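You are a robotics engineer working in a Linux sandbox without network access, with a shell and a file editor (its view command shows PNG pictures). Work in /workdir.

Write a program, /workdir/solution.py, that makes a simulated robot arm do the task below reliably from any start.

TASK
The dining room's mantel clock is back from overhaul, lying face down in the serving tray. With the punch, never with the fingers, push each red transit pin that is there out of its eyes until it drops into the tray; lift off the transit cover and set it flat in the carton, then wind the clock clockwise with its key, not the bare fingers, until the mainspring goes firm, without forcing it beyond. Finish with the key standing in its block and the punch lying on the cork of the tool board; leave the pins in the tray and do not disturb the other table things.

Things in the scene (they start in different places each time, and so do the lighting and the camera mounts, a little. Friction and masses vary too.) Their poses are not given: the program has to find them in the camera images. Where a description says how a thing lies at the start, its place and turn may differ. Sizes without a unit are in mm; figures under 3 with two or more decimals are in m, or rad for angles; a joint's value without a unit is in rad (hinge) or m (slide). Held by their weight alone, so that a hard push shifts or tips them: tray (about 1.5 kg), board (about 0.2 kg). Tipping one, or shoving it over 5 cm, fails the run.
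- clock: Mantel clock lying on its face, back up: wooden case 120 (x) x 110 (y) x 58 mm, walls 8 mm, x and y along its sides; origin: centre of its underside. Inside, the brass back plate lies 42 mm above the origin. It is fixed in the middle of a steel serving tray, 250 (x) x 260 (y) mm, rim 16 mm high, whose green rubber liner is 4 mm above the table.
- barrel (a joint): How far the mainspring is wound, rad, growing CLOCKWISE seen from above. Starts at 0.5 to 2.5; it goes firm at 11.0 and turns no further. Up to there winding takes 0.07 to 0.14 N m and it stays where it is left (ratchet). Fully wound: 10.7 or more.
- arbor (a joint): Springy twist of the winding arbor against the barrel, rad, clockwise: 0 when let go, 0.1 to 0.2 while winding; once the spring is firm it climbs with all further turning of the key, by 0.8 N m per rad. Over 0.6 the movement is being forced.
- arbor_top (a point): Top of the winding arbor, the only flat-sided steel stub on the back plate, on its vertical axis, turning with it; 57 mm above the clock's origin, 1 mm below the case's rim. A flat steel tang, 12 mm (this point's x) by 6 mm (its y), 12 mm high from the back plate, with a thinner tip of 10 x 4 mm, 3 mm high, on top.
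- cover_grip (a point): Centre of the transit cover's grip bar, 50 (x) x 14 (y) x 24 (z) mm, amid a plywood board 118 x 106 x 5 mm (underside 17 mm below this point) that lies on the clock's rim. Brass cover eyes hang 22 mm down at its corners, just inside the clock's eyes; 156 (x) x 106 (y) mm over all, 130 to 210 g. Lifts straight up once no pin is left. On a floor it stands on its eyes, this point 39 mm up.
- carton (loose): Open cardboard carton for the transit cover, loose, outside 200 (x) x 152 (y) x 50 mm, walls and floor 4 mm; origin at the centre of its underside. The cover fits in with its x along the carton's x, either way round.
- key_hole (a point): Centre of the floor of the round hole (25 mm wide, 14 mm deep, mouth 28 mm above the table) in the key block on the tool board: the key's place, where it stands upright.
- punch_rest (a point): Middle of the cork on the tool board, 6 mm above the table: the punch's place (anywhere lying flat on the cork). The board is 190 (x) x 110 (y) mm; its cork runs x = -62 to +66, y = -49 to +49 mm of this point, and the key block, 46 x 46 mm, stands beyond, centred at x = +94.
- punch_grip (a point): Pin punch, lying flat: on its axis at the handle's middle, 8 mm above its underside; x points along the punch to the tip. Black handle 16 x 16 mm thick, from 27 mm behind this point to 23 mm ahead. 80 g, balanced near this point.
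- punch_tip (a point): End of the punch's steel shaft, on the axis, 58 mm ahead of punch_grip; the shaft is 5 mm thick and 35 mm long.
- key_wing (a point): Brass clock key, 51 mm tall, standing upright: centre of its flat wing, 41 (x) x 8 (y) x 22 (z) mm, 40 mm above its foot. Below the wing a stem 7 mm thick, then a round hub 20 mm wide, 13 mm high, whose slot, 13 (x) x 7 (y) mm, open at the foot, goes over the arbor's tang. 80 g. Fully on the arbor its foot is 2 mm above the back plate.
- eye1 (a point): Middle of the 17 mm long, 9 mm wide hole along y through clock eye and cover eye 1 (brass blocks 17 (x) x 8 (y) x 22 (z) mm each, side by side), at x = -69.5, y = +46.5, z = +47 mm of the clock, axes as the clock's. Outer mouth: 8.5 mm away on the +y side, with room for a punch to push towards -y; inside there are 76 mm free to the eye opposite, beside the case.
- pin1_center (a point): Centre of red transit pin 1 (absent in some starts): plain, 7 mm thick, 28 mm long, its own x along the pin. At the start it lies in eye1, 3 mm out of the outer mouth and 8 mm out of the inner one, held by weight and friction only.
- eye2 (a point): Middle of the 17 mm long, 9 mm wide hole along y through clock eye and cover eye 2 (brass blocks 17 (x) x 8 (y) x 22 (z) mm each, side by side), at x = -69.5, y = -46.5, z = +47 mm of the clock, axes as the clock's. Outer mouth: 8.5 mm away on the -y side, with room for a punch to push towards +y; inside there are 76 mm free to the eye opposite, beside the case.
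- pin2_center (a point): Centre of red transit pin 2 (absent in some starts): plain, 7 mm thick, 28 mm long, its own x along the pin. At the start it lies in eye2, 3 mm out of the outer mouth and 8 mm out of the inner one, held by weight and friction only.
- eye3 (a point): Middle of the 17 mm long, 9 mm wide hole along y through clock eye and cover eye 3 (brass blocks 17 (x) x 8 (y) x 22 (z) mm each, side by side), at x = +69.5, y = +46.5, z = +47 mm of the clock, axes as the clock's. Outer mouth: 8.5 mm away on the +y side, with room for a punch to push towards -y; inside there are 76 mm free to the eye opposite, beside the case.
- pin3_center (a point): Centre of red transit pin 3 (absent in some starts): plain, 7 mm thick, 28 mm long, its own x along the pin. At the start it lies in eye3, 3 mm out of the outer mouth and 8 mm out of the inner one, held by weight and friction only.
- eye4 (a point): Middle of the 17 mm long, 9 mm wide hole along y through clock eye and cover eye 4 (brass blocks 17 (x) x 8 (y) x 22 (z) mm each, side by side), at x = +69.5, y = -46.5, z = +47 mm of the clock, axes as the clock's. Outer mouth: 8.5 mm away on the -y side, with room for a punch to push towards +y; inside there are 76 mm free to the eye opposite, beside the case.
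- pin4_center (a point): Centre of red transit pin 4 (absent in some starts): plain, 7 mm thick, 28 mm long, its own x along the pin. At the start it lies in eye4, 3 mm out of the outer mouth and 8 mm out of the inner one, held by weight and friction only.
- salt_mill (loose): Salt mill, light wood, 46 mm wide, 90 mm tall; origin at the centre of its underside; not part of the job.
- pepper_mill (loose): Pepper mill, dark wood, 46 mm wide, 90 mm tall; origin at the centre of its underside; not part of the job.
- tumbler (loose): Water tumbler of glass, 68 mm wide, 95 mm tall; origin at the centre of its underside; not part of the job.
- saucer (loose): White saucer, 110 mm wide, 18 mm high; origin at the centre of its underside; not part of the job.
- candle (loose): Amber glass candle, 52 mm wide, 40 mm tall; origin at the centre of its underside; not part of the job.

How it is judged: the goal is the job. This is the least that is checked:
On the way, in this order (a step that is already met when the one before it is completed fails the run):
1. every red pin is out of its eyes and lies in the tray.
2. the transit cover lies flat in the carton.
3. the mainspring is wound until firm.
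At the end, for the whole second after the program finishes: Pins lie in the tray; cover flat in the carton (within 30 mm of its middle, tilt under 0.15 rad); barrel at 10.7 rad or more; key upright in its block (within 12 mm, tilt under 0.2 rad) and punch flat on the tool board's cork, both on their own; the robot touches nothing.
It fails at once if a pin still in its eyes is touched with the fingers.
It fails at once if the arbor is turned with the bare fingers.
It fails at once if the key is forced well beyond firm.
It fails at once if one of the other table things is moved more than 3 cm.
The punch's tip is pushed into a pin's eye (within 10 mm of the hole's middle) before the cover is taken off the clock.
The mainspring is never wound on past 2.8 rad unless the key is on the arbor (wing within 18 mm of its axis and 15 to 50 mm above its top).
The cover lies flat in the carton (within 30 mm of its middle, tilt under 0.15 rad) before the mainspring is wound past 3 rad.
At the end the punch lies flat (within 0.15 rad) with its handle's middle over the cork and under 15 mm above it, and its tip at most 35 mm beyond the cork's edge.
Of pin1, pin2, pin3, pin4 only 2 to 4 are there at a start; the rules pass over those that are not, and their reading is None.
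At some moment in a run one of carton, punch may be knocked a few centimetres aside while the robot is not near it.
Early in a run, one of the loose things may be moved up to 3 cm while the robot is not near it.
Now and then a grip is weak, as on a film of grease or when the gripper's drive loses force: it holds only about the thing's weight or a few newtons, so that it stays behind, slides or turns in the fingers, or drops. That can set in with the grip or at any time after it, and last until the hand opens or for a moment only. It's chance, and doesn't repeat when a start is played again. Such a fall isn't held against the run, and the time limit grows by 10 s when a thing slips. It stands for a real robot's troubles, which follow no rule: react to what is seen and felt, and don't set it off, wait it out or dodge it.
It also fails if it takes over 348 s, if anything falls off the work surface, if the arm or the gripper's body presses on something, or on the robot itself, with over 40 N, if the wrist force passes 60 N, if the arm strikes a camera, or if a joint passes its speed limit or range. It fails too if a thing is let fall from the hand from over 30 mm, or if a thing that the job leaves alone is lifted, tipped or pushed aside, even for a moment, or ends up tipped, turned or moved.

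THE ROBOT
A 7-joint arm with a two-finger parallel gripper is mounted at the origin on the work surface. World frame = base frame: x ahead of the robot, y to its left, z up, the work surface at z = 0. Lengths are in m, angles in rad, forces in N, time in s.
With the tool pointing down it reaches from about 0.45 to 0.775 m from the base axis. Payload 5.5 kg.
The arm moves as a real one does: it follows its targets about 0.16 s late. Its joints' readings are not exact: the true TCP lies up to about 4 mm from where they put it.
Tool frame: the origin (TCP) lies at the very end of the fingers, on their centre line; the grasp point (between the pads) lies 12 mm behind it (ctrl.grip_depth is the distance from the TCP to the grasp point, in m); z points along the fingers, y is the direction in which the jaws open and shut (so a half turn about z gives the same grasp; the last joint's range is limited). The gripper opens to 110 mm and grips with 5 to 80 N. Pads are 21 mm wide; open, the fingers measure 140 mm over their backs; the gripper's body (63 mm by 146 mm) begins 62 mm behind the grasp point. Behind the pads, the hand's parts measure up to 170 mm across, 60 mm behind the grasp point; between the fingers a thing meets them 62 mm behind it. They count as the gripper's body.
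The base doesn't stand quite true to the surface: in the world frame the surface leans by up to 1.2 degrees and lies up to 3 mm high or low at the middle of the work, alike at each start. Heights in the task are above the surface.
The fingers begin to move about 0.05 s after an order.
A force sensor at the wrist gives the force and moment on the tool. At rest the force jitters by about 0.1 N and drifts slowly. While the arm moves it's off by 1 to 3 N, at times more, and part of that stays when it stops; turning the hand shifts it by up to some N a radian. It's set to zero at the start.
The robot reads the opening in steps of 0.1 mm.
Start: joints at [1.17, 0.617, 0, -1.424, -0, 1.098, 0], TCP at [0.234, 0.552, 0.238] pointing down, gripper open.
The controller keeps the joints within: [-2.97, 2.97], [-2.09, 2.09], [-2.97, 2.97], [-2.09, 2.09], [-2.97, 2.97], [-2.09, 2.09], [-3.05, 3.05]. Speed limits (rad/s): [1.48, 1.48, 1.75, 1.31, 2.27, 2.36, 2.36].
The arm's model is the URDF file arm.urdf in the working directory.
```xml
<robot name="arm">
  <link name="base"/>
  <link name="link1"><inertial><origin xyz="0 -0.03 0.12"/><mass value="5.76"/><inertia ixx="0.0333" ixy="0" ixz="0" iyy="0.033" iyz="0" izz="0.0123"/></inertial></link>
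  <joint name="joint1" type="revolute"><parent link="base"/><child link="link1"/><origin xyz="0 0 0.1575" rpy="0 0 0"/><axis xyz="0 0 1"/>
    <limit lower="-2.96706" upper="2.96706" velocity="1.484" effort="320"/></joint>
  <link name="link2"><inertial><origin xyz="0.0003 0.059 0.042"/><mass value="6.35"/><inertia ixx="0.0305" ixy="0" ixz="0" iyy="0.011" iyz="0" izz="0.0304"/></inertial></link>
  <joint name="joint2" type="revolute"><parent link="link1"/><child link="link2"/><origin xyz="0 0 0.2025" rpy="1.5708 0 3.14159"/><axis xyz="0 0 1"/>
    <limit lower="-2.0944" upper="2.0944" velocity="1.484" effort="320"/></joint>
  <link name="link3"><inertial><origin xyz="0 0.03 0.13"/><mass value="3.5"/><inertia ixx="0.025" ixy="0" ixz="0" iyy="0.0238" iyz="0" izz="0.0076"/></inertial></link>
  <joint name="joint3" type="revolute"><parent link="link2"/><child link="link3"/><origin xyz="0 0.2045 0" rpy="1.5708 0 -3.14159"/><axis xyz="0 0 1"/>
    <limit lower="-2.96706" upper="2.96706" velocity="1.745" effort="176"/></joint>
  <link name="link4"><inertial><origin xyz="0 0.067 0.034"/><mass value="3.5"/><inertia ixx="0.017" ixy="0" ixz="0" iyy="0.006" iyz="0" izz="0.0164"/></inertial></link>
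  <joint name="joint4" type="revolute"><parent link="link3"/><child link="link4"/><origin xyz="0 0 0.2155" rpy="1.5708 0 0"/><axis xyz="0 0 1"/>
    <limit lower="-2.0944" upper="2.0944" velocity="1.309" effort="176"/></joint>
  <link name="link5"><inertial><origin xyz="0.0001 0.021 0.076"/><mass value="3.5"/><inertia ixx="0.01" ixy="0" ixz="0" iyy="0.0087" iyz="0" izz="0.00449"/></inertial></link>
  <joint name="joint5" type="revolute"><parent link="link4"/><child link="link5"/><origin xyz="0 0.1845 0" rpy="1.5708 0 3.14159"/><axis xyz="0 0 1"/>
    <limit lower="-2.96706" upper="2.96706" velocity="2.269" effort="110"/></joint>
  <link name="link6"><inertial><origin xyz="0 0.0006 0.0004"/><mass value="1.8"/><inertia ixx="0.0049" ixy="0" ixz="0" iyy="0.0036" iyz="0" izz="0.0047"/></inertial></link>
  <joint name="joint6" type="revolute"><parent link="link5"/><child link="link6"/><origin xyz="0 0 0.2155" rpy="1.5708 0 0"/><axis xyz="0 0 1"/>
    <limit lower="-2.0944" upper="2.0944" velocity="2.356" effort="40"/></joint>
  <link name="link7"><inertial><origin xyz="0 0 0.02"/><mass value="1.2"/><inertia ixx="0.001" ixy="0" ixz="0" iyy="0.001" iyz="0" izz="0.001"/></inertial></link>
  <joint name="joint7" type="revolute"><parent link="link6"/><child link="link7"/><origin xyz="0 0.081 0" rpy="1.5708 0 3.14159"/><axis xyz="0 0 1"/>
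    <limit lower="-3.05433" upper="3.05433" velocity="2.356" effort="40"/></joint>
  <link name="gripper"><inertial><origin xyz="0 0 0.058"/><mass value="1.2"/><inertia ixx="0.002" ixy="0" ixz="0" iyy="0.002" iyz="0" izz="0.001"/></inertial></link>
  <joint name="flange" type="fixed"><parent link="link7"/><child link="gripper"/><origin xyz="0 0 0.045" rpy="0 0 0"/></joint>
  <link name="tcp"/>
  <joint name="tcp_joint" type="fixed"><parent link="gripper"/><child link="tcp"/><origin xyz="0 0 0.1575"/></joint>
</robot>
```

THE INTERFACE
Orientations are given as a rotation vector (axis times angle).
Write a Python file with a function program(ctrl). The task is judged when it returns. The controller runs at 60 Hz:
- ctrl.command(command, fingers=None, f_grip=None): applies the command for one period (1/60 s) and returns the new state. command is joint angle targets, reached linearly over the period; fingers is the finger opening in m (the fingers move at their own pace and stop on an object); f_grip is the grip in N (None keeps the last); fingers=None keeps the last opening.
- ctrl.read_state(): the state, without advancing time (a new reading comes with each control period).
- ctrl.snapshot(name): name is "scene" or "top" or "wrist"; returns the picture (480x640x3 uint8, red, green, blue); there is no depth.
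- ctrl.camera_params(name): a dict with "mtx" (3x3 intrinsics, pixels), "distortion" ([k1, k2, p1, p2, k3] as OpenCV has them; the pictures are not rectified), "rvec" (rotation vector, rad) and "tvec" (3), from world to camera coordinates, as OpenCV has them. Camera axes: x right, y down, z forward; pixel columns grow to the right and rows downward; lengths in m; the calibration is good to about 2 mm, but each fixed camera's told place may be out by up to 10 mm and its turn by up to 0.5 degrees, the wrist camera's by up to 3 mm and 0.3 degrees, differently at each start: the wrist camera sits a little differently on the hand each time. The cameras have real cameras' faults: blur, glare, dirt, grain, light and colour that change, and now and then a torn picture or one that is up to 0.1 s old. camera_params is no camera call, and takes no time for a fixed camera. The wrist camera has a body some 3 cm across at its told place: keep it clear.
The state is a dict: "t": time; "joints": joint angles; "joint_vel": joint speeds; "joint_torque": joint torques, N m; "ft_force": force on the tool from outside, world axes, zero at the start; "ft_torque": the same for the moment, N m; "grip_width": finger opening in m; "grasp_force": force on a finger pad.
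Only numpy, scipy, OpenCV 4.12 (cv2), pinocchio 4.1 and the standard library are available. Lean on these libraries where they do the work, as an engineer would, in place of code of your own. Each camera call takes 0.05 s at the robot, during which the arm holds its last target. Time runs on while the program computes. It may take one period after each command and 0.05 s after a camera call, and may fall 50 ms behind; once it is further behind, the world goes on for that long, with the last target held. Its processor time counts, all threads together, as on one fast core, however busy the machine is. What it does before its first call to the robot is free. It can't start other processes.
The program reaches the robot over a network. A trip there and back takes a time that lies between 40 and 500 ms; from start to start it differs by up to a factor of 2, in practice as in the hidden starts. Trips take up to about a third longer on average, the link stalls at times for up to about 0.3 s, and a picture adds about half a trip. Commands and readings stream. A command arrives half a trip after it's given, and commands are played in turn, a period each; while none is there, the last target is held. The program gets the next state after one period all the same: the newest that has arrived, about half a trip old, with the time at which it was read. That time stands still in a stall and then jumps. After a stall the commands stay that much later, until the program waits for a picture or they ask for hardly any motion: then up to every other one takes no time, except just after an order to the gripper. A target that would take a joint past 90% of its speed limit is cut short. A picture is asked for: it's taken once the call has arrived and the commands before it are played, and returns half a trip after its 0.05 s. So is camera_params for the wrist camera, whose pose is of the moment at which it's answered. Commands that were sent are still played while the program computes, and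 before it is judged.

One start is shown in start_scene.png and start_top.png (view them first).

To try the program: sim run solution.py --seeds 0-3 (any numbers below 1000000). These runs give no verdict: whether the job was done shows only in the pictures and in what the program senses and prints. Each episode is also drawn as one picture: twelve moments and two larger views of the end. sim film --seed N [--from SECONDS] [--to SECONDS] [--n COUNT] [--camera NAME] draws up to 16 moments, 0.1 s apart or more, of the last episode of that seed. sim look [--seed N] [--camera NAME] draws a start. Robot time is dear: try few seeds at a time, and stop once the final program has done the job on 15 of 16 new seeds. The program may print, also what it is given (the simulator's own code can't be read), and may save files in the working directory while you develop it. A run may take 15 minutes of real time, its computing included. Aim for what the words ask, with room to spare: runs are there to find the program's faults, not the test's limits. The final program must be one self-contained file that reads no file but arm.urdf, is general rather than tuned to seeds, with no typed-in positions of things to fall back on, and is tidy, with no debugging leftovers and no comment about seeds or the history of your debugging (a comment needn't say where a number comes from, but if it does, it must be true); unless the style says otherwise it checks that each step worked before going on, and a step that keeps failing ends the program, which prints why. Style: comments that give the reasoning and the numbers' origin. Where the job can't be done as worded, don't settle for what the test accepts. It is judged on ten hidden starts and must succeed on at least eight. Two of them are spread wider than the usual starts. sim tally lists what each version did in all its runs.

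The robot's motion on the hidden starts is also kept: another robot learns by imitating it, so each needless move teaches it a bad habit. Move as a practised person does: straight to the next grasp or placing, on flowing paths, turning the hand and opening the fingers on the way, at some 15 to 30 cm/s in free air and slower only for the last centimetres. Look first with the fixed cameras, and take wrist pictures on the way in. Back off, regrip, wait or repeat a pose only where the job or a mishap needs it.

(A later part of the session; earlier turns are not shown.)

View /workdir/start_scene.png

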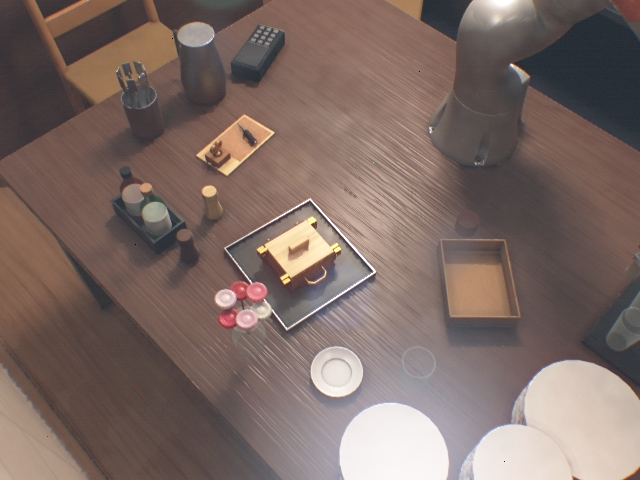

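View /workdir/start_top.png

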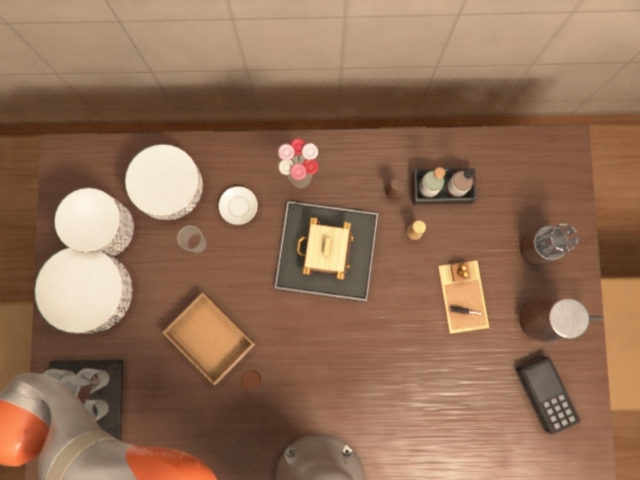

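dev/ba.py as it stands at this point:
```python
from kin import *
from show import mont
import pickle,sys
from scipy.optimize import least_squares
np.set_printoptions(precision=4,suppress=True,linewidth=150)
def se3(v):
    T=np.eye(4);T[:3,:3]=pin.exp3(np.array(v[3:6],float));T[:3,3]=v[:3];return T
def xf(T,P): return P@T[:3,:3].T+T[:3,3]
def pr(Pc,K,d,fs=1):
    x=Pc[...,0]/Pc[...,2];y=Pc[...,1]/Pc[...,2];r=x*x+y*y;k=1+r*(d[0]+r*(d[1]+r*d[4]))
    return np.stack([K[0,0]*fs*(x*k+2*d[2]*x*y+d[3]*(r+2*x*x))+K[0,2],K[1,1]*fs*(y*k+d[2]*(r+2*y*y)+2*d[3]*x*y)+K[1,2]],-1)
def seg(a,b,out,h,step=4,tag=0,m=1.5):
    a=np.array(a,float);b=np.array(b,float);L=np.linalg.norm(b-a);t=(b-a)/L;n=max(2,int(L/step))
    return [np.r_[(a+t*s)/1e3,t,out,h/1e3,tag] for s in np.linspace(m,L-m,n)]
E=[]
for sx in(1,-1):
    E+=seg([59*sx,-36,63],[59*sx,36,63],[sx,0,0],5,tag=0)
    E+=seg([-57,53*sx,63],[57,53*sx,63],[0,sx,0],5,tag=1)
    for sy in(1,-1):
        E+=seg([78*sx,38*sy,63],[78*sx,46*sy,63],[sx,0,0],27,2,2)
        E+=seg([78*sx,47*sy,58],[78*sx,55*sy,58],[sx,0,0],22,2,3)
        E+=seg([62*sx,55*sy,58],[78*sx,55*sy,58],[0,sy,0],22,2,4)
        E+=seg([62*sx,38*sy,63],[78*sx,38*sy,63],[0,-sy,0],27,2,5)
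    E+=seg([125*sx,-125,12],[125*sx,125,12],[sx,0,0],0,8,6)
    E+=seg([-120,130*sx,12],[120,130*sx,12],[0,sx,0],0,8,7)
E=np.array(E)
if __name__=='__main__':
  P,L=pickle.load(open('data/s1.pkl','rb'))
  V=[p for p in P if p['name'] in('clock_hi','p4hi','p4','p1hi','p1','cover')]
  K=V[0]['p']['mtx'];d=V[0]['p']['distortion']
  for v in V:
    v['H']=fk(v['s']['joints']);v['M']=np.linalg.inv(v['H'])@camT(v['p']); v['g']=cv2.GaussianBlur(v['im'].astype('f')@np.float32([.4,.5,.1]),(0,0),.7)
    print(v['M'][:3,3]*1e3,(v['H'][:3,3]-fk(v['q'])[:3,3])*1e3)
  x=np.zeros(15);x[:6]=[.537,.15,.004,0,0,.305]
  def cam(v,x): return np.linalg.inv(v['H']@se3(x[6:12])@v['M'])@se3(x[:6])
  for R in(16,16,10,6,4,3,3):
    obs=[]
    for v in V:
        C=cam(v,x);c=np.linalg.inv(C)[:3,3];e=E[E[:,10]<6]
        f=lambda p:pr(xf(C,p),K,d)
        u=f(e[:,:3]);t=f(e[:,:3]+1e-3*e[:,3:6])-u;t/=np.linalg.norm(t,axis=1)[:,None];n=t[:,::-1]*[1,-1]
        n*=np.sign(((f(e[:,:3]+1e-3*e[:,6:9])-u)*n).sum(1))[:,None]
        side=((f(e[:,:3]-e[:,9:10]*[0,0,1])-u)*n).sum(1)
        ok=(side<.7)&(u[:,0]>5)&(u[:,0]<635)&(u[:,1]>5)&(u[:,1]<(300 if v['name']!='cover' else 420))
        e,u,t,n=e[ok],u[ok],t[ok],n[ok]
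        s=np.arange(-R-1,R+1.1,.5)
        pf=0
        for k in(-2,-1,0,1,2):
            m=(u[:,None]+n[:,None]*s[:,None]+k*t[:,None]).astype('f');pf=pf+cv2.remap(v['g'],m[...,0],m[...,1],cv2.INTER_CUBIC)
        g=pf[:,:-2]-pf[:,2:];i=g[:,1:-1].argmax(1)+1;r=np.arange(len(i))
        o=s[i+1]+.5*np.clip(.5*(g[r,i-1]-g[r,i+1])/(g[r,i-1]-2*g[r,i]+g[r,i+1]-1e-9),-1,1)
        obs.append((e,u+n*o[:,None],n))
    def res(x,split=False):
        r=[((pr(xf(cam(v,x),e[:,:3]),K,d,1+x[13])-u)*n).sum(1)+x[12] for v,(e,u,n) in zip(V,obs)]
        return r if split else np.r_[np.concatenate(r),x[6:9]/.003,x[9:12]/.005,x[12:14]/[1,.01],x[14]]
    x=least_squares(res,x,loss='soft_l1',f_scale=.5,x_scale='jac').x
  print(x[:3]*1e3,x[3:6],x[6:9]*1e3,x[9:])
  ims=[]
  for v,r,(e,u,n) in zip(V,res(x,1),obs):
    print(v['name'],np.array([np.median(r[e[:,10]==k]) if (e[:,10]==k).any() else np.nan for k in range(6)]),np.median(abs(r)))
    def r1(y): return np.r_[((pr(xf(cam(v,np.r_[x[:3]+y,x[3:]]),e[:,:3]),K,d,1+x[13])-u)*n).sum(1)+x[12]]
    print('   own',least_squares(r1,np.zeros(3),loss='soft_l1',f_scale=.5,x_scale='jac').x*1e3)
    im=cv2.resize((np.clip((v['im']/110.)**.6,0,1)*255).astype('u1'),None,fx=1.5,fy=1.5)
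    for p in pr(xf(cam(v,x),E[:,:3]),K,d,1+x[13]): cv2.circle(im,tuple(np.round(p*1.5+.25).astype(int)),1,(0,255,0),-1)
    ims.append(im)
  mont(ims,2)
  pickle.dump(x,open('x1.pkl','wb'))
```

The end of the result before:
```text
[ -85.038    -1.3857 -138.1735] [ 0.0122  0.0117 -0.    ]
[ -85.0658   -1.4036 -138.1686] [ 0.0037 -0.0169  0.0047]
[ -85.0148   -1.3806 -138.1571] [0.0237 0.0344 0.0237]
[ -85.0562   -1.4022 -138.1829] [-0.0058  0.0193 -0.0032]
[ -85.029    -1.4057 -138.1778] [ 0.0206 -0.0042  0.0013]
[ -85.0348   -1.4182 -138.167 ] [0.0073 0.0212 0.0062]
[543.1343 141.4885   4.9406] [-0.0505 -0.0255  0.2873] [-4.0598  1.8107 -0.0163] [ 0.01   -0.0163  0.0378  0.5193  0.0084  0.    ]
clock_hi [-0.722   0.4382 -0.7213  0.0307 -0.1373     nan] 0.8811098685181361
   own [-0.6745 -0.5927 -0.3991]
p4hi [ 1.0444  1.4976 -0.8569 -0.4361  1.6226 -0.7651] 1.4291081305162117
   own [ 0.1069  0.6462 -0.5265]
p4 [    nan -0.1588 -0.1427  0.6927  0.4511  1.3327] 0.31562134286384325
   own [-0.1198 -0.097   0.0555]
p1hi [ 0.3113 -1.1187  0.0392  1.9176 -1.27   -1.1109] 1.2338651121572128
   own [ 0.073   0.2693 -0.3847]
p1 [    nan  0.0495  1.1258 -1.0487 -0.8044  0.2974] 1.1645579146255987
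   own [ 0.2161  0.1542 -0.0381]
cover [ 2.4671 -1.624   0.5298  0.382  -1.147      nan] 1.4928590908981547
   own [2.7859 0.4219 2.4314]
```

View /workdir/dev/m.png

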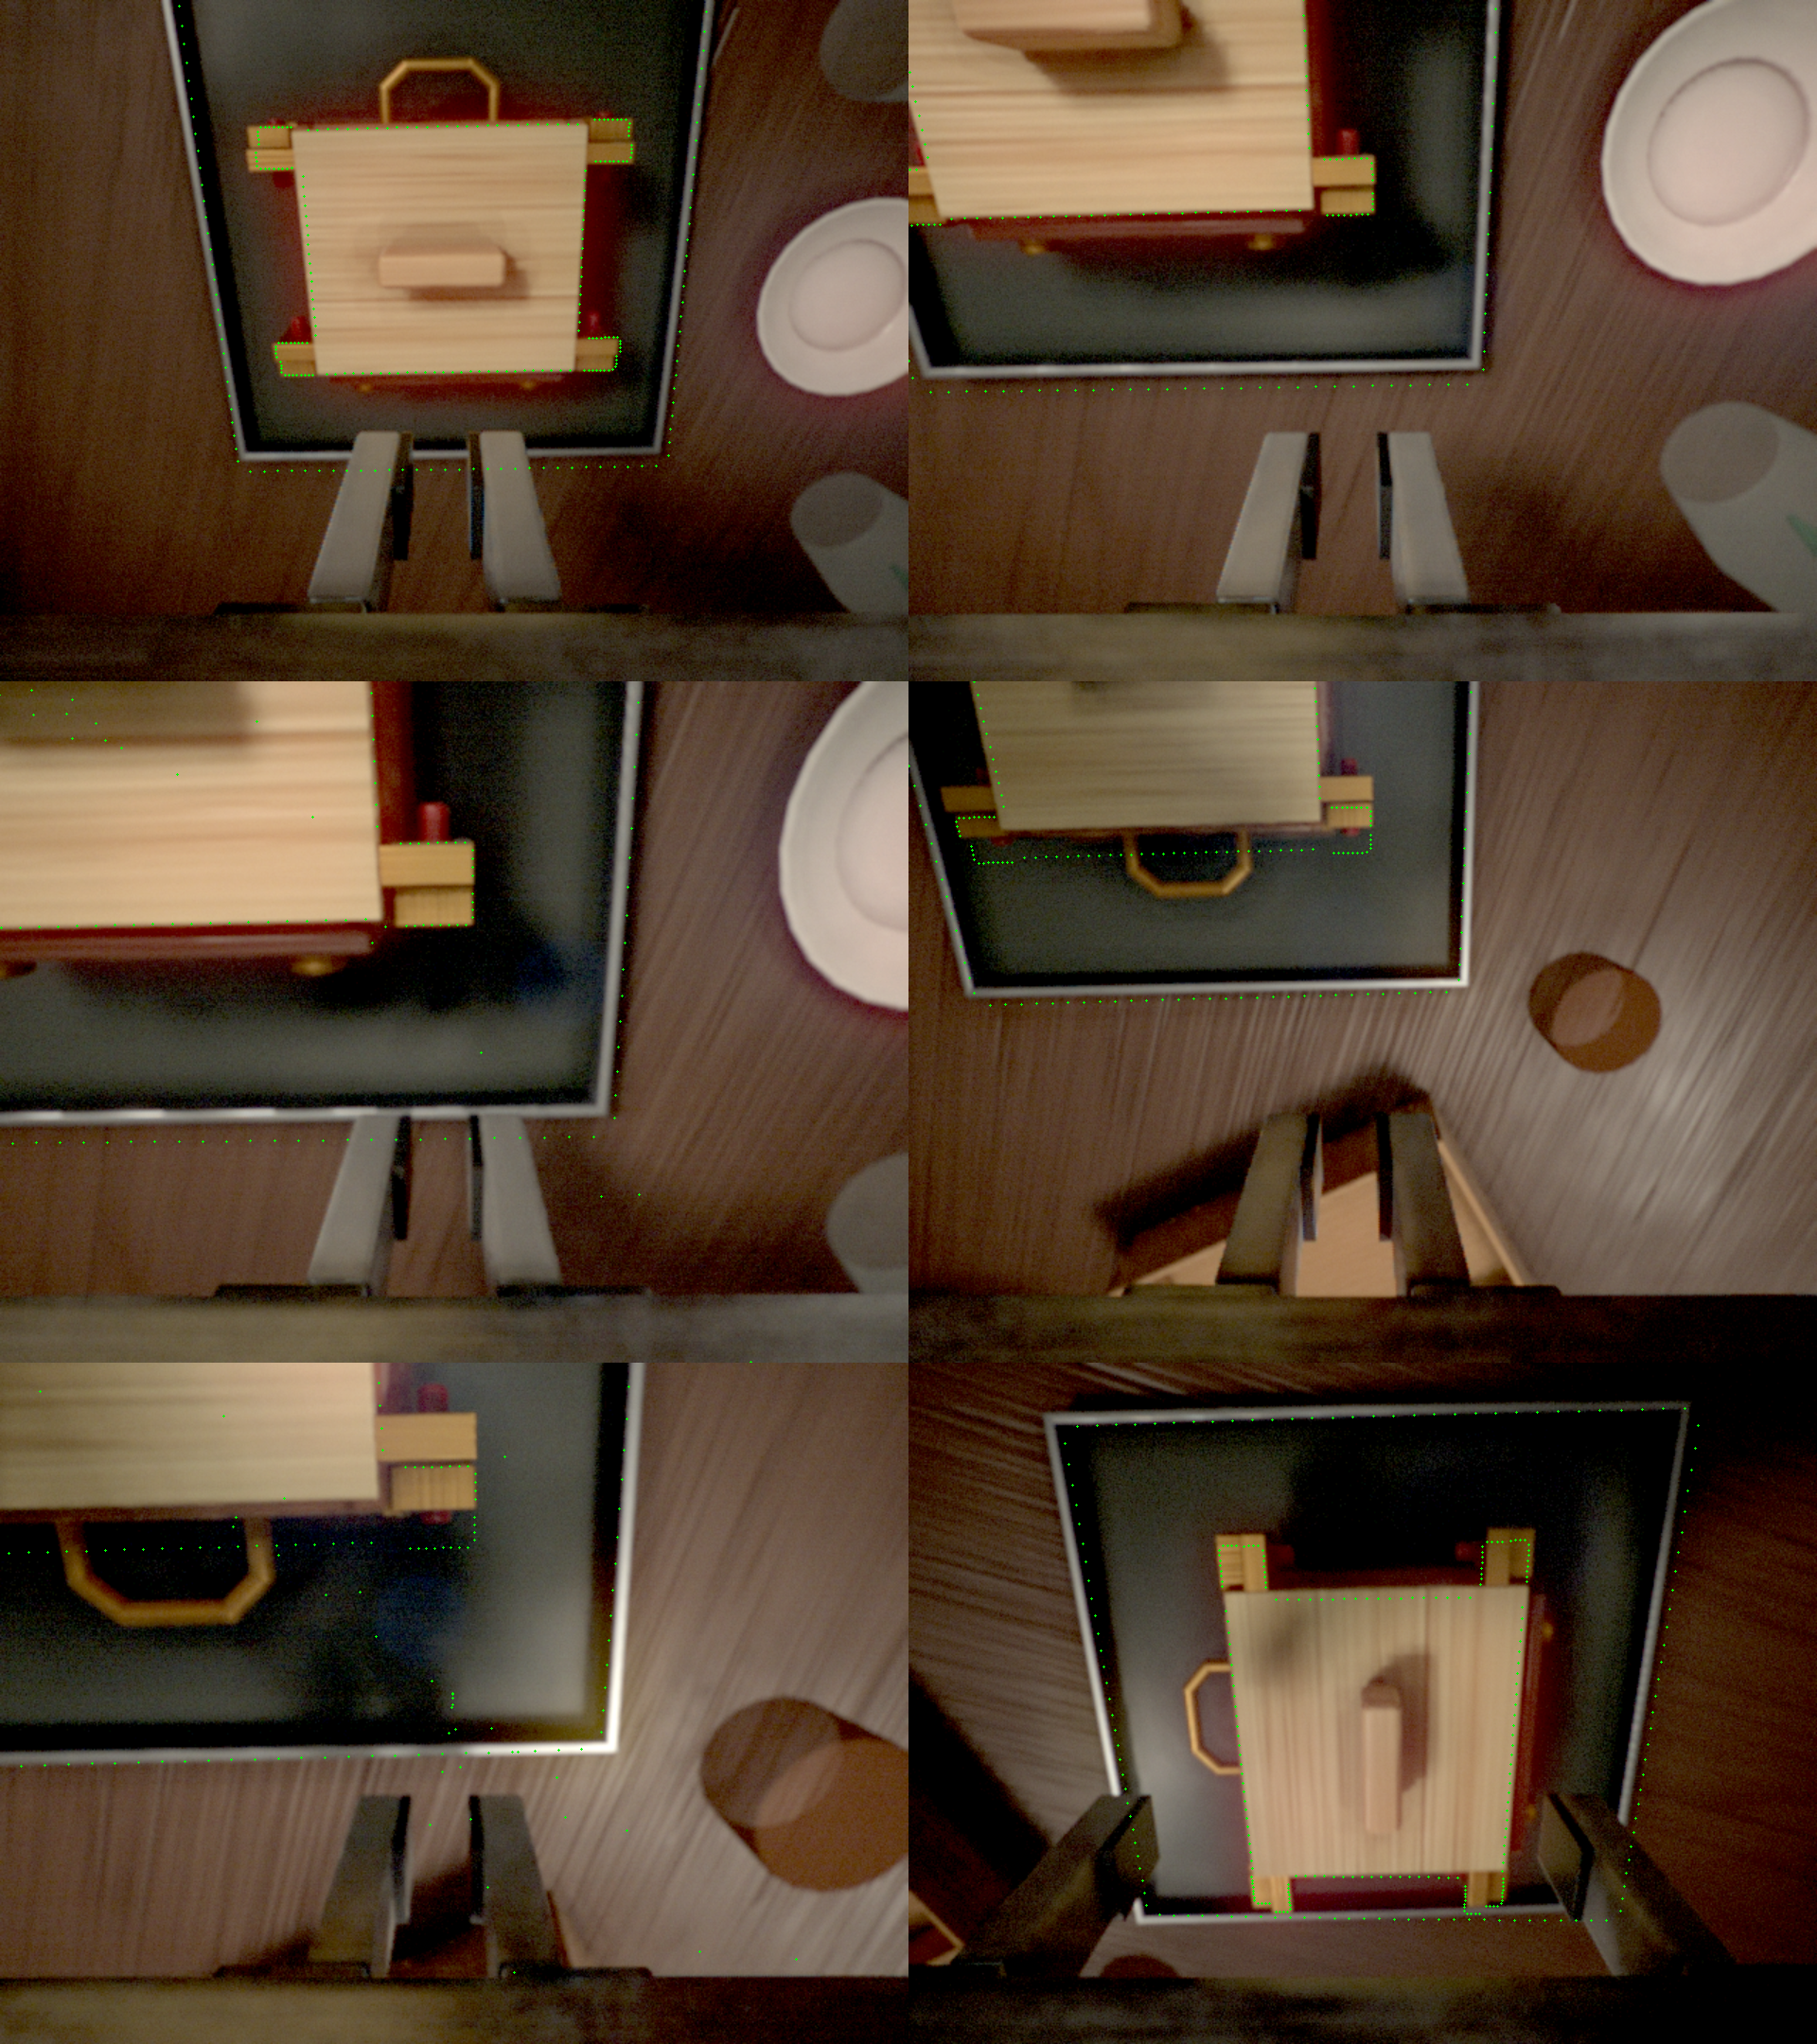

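```bash
cd /workdir/dev; python3 - <<'E'
s=open('ba.py').read()
s=s.replace("  for R in(16,16,10,6,4,3,3):","""  offs=[]
  for v in V:
    g=cv2.GaussianBlur(v['g'],(0,0),1.5);gx=cv2.Sobel(g,-1,1,0);gy=cv2.Sobel(g,-1,0,1);best=(-1,)
    e=E[E[:,10]<6];C=cam(v,x);u=pr(xf(C,e[:,:3]),K,d);ok=(u[:,0]>30)&(u[:,0]<610)&(u[:,1]>30)&(u[:,1]<400)&(abs(xf(C,e[:,:3])[:,0]/xf(C,e[:,:3])[:,2])<.9);e=e[ok];u=u[ok]
    n=pr(xf(C,e[:,:3]+1e-3*e[:,6:9]),K,d)-u;n/=np.linalg.norm(n,axis=1)[:,None]
    for a in np.arange(-.015,.015,.001):
      for b in np.arange(-.015,.015,.001):
        u=np.clip(pr(xf(C,e[:,:3]+[a,b,0]),K,d).round().astype(int),0,[639,479]);sc=-(gx[u[:,1],u[:,0]]*n[:,0]+gy[u[:,1],u[:,0]]*n[:,1]).sum()
        if sc>best[0]:best=(sc,a,b)
    print(best);v['off']=se3(np.r_[best[1:],0,0,0,0])
  for it,R in enumerate((8,6,4,3,3)):""").replace("C=cam(v,x);c=","C=cam(v,x)@(v['off'] if it==0 else np.eye(4));c=")
open('ba.py','w').write(s)
E
python3 ba.py
```

```text
[ -85.038    -1.3857 -138.1735] [ 0.0122  0.0117 -0.    ]
[ -85.0658   -1.4036 -138.1686] [ 0.0037 -0.0169  0.0047]
[ -85.0148   -1.3806 -138.1571] [0.0237 0.0344 0.0237]
[ -85.0562   -1.4022 -138.1829] [-0.0058  0.0193 -0.0032]
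[ -85.029    -1.4057 -138.1778] [ 0.0206 -0.0042  0.0013]
[ -85.0348   -1.4182 -138.167 ] [0.0073 0.0212 0.0062]
(np.float64(5459.4590467058615), np.float64(0.0010000000000000148), np.float64(-0.013999999999999999))
(np.float64(2938.5202515493534), np.float64(1.3877787807814457e-17), np.float64(-0.012999999999999998))
(np.float64(2080.105155998769), np.float64(0.0010000000000000148), np.float64(-0.012999999999999998))
(np.float64(1905.449222373569), np.float64(0.005000000000000018), np.float64(-0.009999999999999995))
(np.float64(1198.0660182369784), np.float64(0.005000000000000018), np.float64(-0.010999999999999996))
(np.float64(4164.677111563235), np.float64(0.0010000000000000148), np.float64(-0.009999999999999995))
[543.1167 141.1155   7.6923] [ 0.0149 -0.0067  0.3152] [-1.482  -1.7526  0.0074] [ 0.0022 -0.0042  0.0098  0.1099  0.0103  0.    ]
clock_hi [ 0.1054  0.1951  0.3091  0.1935 -0.2973  0.2298] 0.22143805761639143
   own [ 0.0239 -0.0069 -0.26  ]
p4hi [ 0.0385  0.0011 -0.125   0.2491 -0.6745     nan] 0.2160815454159264
   own [ 0.006  -0.0788 -0.037 ]
p4 [    nan  0.3557 -0.3804  0.3241 -0.4564 -2.284 ] 0.38876405017305765
   own [-0.0258  0.0268 -0.0458]
p1hi [-0.0617  0.1843  0.4219  0.2059 -0.0804  0.0403] 0.18257171962190832
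   own [ 0.1057  0.0061 -0.1853]
p1 [ 2.0638 -0.1072 -0.3324 -0.0336     nan  0.0392] 0.31463783928171213
   own [-0.0639 -0.0106 -0.0162]
cover [-0.0458 -0.0414  1.7501 -0.6875 -0.3725     nan] 0.18646450548345153
   own [0.2348 0.0987 0.3473]
```

```bash
cd /workdir/dev; cat > fing.py <<'E'
from ba import *
P,L=pickle.load(open('data/s1.pkl','rb'));x=pickle.load(open('x1.pkl','rb'))
P={p['name']:p for p in P};ims=[]
for n,(x0,y0) in (('punch',(140,290)),('punch',(350,290)),('key2',(210,290)),('p1hi',(210,290))):
    v=P[n];K=v['p']['mtx'];d=v['p']['distortion'];w=v['s']['grip_width']*1e3;print(w)
    C=np.linalg.inv(se3(np.r_[x[6:9],0,0,0])@np.linalg.inv(fk(v['s']['joints']))@camT(v['p']))
    C=np.linalg.inv(se3(x[6:12])@np.linalg.inv(fk(v['s']['joints']))@camT(v['p']))
    im=cv2.resize((np.clip((v['im']/70.)**.6,0,1)*255).astype('u1')[y0:y0+150,x0:x0+190],None,fx=5,fy=5,interpolation=cv2.INTER_CUBIC)
    for s in(1,-1):
      for X in(-10.5,10.5):
        for y in(0,3,15):
            for z in range(0,-50,-5):
                u=(pr(xf(C,np.array([[X,s*(w/2+y),z]])/1e3),K,d,1+x[13])[0]-[x0,y0]+.5)*5
                cv2.circle(im,tuple(u.round().astype(int)),2,(0,255,0) if X<0 else (255,0,0),-1)
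    ims.append(im)
mont(ims,2)
Q=np.array([l[0] for l in L]);S=np.array([l[1]['joints'] for l in L]);t=np.array([l[1]['t'] for l in L]);Fo=np.array([np.r_[l[1]['ft_force'],l[1]['ft_torque']] for l in L])
for k in range(8,26,2): print(k,np.abs(Q[:-k]-S[k:]).mean())
for v in P.values(): print(v['name'],v['s']['t'],v['s']['ft_force'],v['s']['ft_torque'],v['q'][6])
for i in range(0,600,12): print(t[i],Q[i,0],S[i,0],Fo[i])
E
python3 fing.py
```

View /workdir/dev/m.png

```text
49.984
49.984
16.046000000000003
16.046000000000003
8 0.019692998602678286
10 0.016677041409808403
12 0.0136550607323538
14 0.01062723196743749
16 0.007597422285992303
18 0.004622557487779775
20 0.002861203921873177
22 0.004000489364860918
24 0.005887293733320971
start 0.8583 [-0.0498  0.0401  0.0334] [ 0.005  -0.009   0.0007] -1.5525268764115575e-05
board_hi 8.175 [-0.4546  0.0794  0.1395] [-0.0042  0.0069 -0.0079] -0.8826675279082983
punch 12.1167 [0.272  0.4927 0.0963] [ 0.0001 -0.0038  0.0026] -3.1598932579700487
key 16.0833 [-0.2573 -0.1127 -0.1241] [-0.0042 -0.0019  0.0037] -0.7316129442365803
key2 19.0417 [0.1972 0.0976 0.0135] [-0.0102 -0.0046  0.0072] -2.271612944236628
clock_hi 23.1 [0.2315 0.2769 0.1941] [ 0.0011 -0.0065  0.0019] -1.6937117750617579
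p4hi 24.9583 [0.3069 0.5305 0.2449] [-0.0008 -0.002   0.006 ] -1.803317544293677
p4 26.3167 [0.3891 0.3486 0.1555] [-0.0118 -0.0028  0.0048] -1.8033177946805294
p1hi 32.05 [-0.674   0.3114  0.2048] [ 0.0021 -0.0011  0.0102] 1.7935627137063797
p1 33.7417 [-0.7263  0.5081  0.2613] [0.0081 0.0025 0.0112] 1.7935634148306256
cover 37.45 [-0.3658 -0.1808  0.3158] [ 0.0026  0.0047 -0.0047] -0.034050538059344986
carton 40.7917 [-0.0764 -0.0671  0.3004] [-0.0031  0.0064  0.0015] 0.03414249917231901
0.0 1.170006514396047 1.170006514396047 [ 0.      0.      0.      0.0027 -0.0061  0.0018]
0.15 1.170006514396047 1.169974433014162 [ 0.029   0.0368  0.0087 -0.0026 -0.0014  0.0049]
0.7833 1.170006514396047 1.1700794048442158 [-0.0065  0.0505 -0.0108 -0.0062  0.0017  0.0076]
0.9917 1.1699118276210465 1.1700005462770457 [-0.0234  0.0062 -0.1435 -0.0017  0.007   0.0031]
1.1917 1.1679893184811703 1.1699610332219146 [-0.0849  0.049  -0.1091  0.0076  0.0032  0.0087]
1.3917 1.1616291935170104 1.1692166292971207 [ 0.0779  0.071   0.1033  0.0018  0.0034 -0.0031]
1.5917 1.148729438579974 1.1653328364854971 [-0.3767  0.6699 -0.1163  0.0152  0.0126  0.0059]
1.7833 1.12770879614885 1.1578112783204457 [-0.6179  0.452   0.1864  0.0163  0.0091  0.0037]
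1.9833 1.0974692878121972 1.142848484711564 [-0.462   0.3941  0.3094  0.0137  0.0185 -0.0027]
2.1833 1.0573554705409107 1.1191059490395472 [ 0.2079  0.8812 -0.34    0.0121  0.0132  0.0051]
2.3833 1.0071164410675568 1.0859759849209052 [-0.0463  0.6945  0.4637  0.0177  0.0153 -0.008 ]
2.5833 0.946866656242015 1.0429409600584614 [ 0.058   1.2113 -0.1088  0.0212  0.0102 -0.0025]
2.7833 0.8770469612888019 0.9896864765204861 [-0.2447  0.7118  1.488   0.0222 -0.0019  0.0024]
2.9833 0.7983856180668187 0.9266647785734802 [-0.763   0.3985 -0.2068  0.0213  0.007   0.0003]
3.175 0.711859333330744 0.8573671572062566 [ 0.1781 -0.0749 -0.166   0.0205 -0.      0.0041]
3.375 0.618654286993278 0.7767703153283814 [-0.2867 -0.0002 -0.5996  0.015  -0.0093 -0.0064]
3.575 0.5201271603874956 0.6884911472599984 [-0.4211  0.3286 -1.055   0.0225 -0.0162 -0.0026]
3.7833 0.4177661645286992 0.5899088706318097 [ 0.9719  1.2966  0.3121  0.015  -0.0154 -0.0039]
3.9917 0.31315206837520876 0.4859873455585064 [-1.147   0.5765 -0.2729  0.0085 -0.0301 -0.0016]
4.1917 0.2079192270875862 0.38282751434862294 [-0.3391 -0.3617 -0.2331  0.0058 -0.0239  0.0051]
4.3917 0.1037166102857198 0.2780024595508007 [ 0.1413 -0.0044  1.8357 -0.0033 -0.0339 -0.0015]
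4.5833 0.0021688303030966633 0.17736932416375864 [ 0.7883 -0.8186  0.9835 -0.01   -0.0306 -0.0011]
4.7833 -0.09516282956247944 0.0738666524502013 [ 0.2334 -0.8769 -0.2403 -0.0139 -0.0271 -0.0023]
4.9667 -0.18681938680249233 -0.01823660585278635 [-0.2529 -1.5279  0.4514 -0.0152 -0.0163  0.0015]
5.175 -0.2714831314562106 -0.11822405458396504 [-0.1811 -1.0558  0.1966 -0.0199 -0.0115 -0.0006]
5.3917 -0.348016597874296 -0.2153197679893145 [-1.0385 -0.579  -1.149  -0.026  -0.0103 -0.0027]
5.5917 -0.41550153648705934 -0.29732085781399664 [ 0.2147  0.4266 -0.3831 -0.0285 -0.0041 -0.004 ]
5.7917 -0.4732778855761867 -0.3708492068468444 [-0.2964  0.0798 -0.5758 -0.0283 -0.0012 -0.0097]
5.9583 -0.5209827430479409 -0.4250248217836231 [-1.139  -0.4369 -0.7817 -0.0332  0.0033 -0.0042]
6.1833 -0.5585893382053031 -0.48743646453918354 [-0.3367 -0.0749  0.2792 -0.0211  0.0071 -0.003 ]
6.3833 -0.5864454713459609 -0.5321585841110014 [-0.8921 -0.0101 -0.2755 -0.0237  0.0109  0.005 ]
6.575 -0.6053149280337056 -0.5656300008675859 [-0.9701  0.1899  0.3424 -0.0223  0.0061 -0.008 ]
6.775 -0.6164121592193734 -0.5912230135084443 [-0.8045  0.003  -0.3329 -0.0143  0.0111  0.0009]
6.9917 -0.6214446915610172 -0.6091853729229422 [-0.2951 -0.0824 -0.0658 -0.0148  0.0074 -0.0084]
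7.175 -0.6226510448885856 -0.6176413464553155 [-0.6914  0.0932 -0.115  -0.0162  0.0115 -0.007 ]
7.3917 -0.6226708300688046 -0.6219048700738599 [-0.5507 -0.2874  0.0907 -0.0102  0.0083  0.0045]
7.5917 -0.6226708300688046 -0.622613057607119 [-0.5256 -0.0475  0.0924 -0.0059  0.0039 -0.0056]
8.1917 -0.6226709645594173 -0.6226508384827065 [-0.4928  0.1005  0.0741 -0.0042  0.004  -0.0083]
8.4083 -0.6226145016838144 -0.6226488177251036 [-0.4758  0.0816  0.1418 -0.0069  0.0086  0.0029]
8.6083 -0.6223462072517557 -0.6226796468595447 [-0.4435  0.1627  0.0912 -0.005   0.0059 -0.0036]
8.8083 -0.6217685014846661 -0.6224715349853135 [-0.1254  0.0041  0.2371 -0.0047  0.0086 -0.003 ]
9.0167 -0.6208544823703142 -0.6221169313405802 [-0.4942 -0.3526 -0.3474 -0.002  -0.0012 -0.0017]
9.2083 -0.6196343931135863 -0.6214488286352211 [-0.0242  0.0613  0.9247 -0.0112 -0.0008 -0.01  ]
9.4167 -0.6181812005474749 -0.6202957629871653 [-0.5062  0.4615 -0.2387 -0.0126  0.0052 -0.005 ]
9.6083 -0.6165958355971233 -0.6190733330033912 [-0.5906  0.4056  0.2217 -0.0058  0.0034 -0.0122]
9.8 -0.6149927771500678 -0.617685595576723 [ 0.2115 -0.6243  1.7315 -0.0122 -0.0027 -0.001 ]
10.0167 -0.6134865068117376 -0.6159556343027317 [ 0.2773  0.7554 -0.2596 -0.0113 -0.0002  0.0063]
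10.1833 -0.6121790492643577 -0.61463889155127 [ 0.1885  0.8237  1.3435 -0.0009 -0.0024  0.0063]
10.4083 -0.6111484609786988 -0.6129465145488651 [ 0.3941 -0.0164 -0.1839 -0.0091 -0.0038  0.0134]
10.6167 -0.6104378360003108 -0.6117826054364324 [ 1.0385  0.261  -0.649  -0.0123 -0.0093  0.008 ]
```

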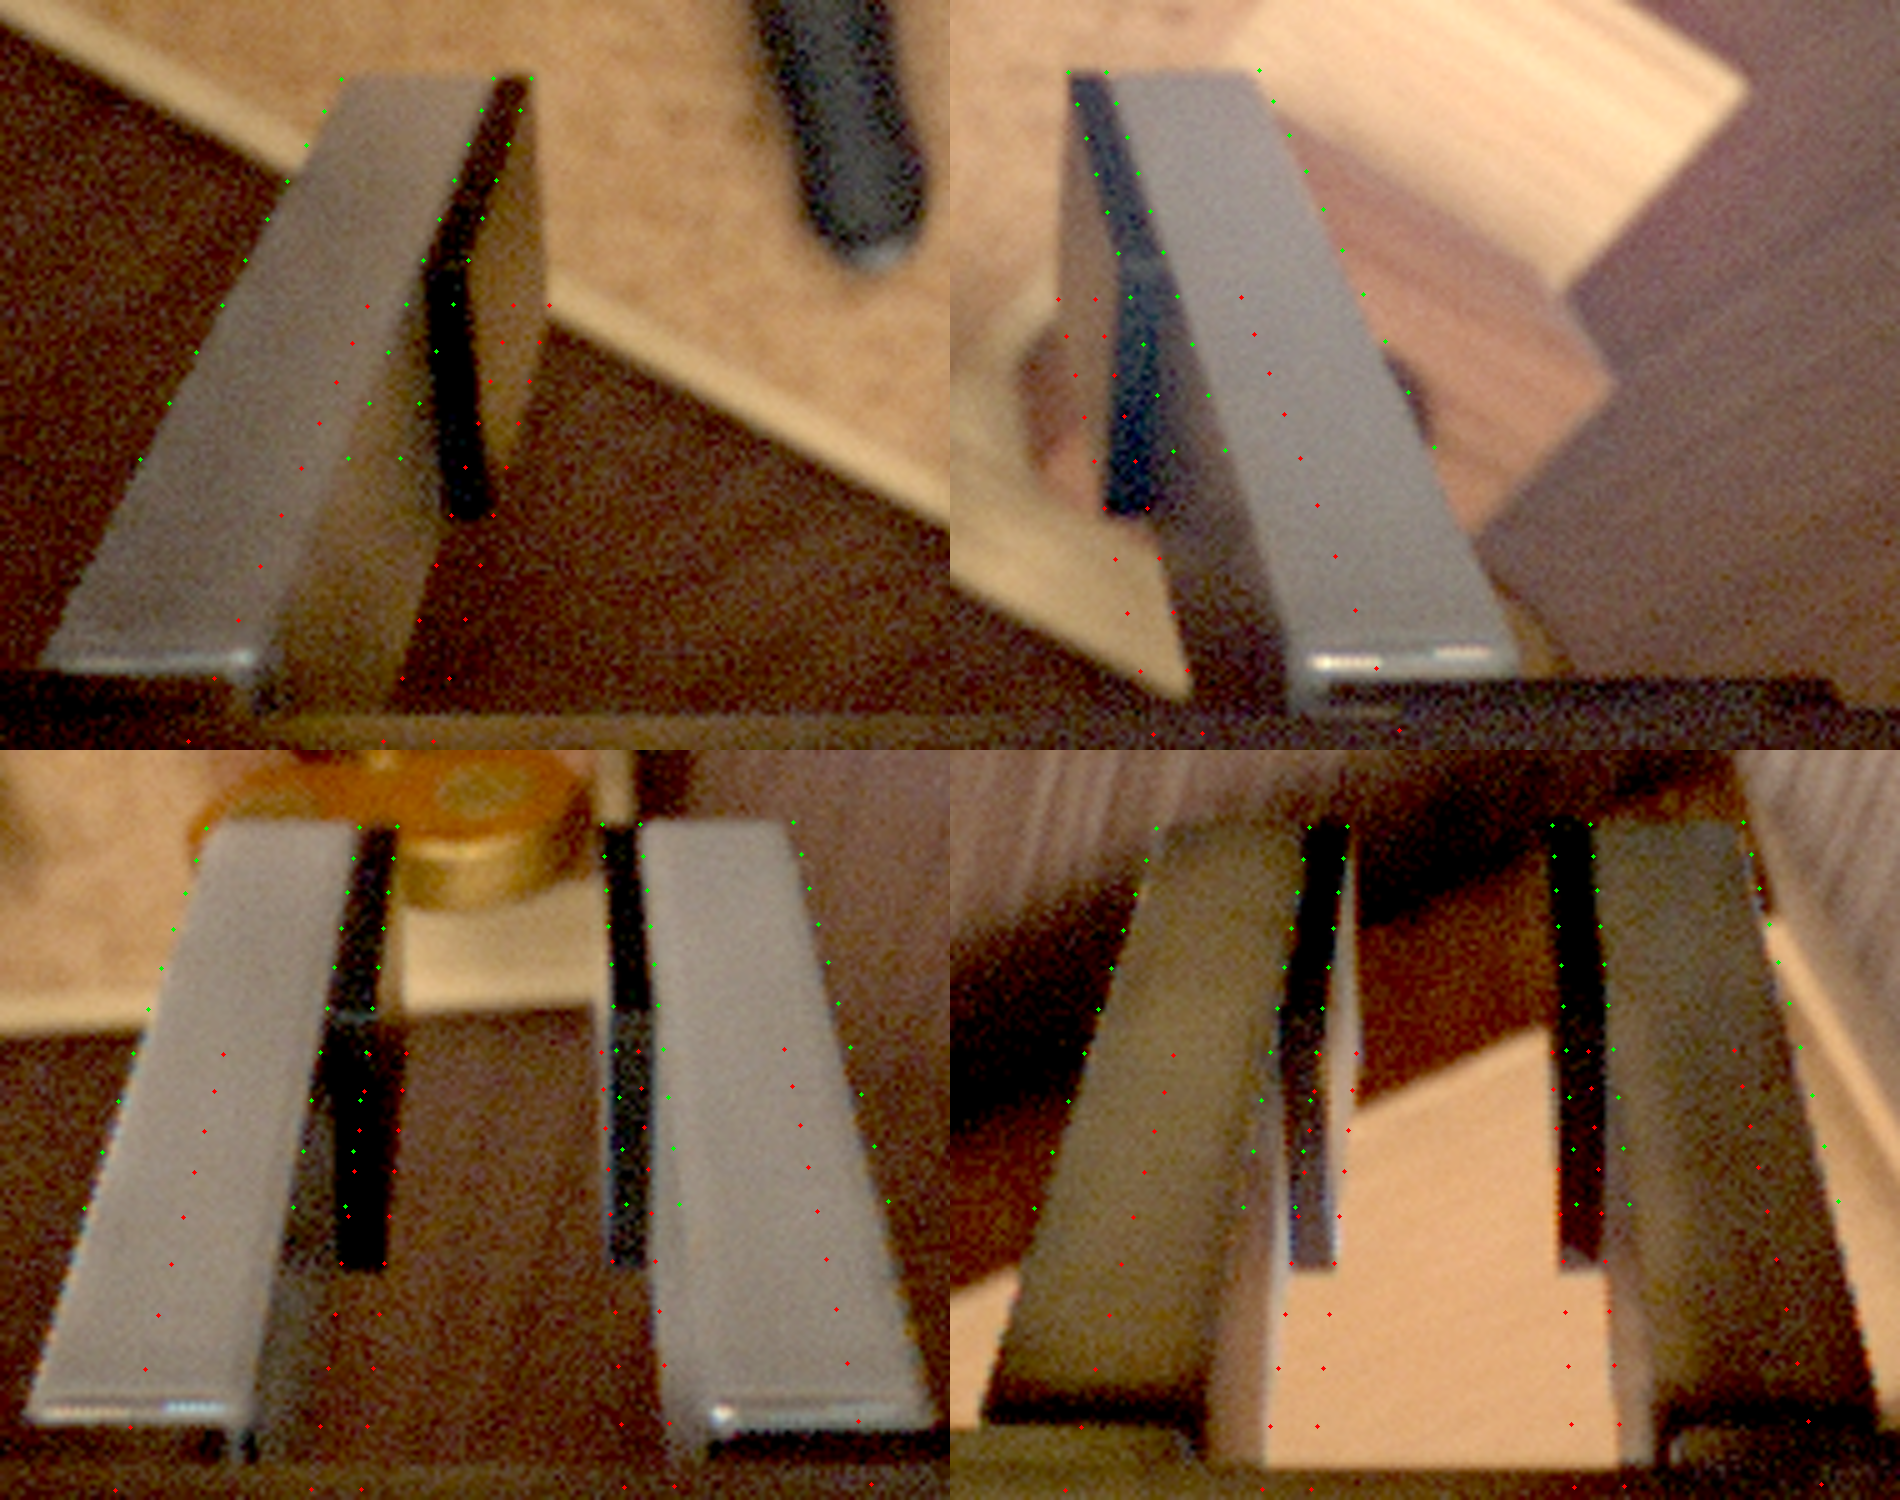

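```bash
cd /workdir; mkdir -p dev/looks; time (for s in $(seq 0 39); do for c in top scene; do f=$(sim look --seed $s --camera $c | awk '{print $2}'); mv $f dev/looks/${c}_$s.png; done; done); cd dev; cat > bd.py <<'E'
from ba import *
P,L=pickle.load(open('data/s1.pkl','rb'));x=pickle.load(open('x1.pkl','rb'))
P={p['name']:p for p in P};ims=[]
B=se3([.4,-.29,.006,0,0,.27])
for n in('board_hi','punch','key','key2'):
    v=P[n];K=v['p']['mtx'];d=v['p']['distortion'];H=fk(v['s']['joints'])
    C=np.linalg.inv(H@se3(np.r_[x[6:11],0])@np.linalg.inv(H)@camT(v['p']))@B
    X,Y=np.meshgrid(np.arange(150,-90,-.25),np.arange(80,-80,-.25),indexing='ij')
    u=pr(xf(C,np.stack([X,Y,X*0],-1)/1e3),K,d).astype('f')
    ims.append(cv2.remap((np.clip((v['im']/110.)**.6,0,1)*255).astype('u1'),u[...,0],u[...,1],cv2.INTER_CUBIC))
mont(ims[:3],3)
Q=np.array([l[0] for l in L]);S=np.array([l[1]['joints'] for l in L]);t=np.array([l[1]['t'] for l in L])
from scipy.signal import lfilter
i=slice(60,440);best=[]
for k in range(0,22):
  for a in np.arange(0,.95,.05):
    y=lfilter([1-a],[1,-a],Q[:,0]-Q[0,0])+Q[0,0];best.append((np.abs(np.roll(y,k)[i]-S[i,0]).mean(),k,a))
print(sorted(best)[:5])
E
python3 bd.py
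```

View /workdir/dev/m.png

```text
[(np.float64(0.0017267074869094412), 15, np.float64(0.8500000000000001)), (np.float64(0.0017370992233073424), 19, np.float64(0.6000000000000001)), (np.float64(0.0017961147407648595), 20, np.float64(0.35000000000000003)), (np.float64(0.001833701452055515), 20, np.float64(0.30000000000000004)), (np.float64(0.0019386371712061953), 18, np.float64(0.7000000000000001))]

real	1m48.160s
user	0m2.179s
sys	0m0.614s
```

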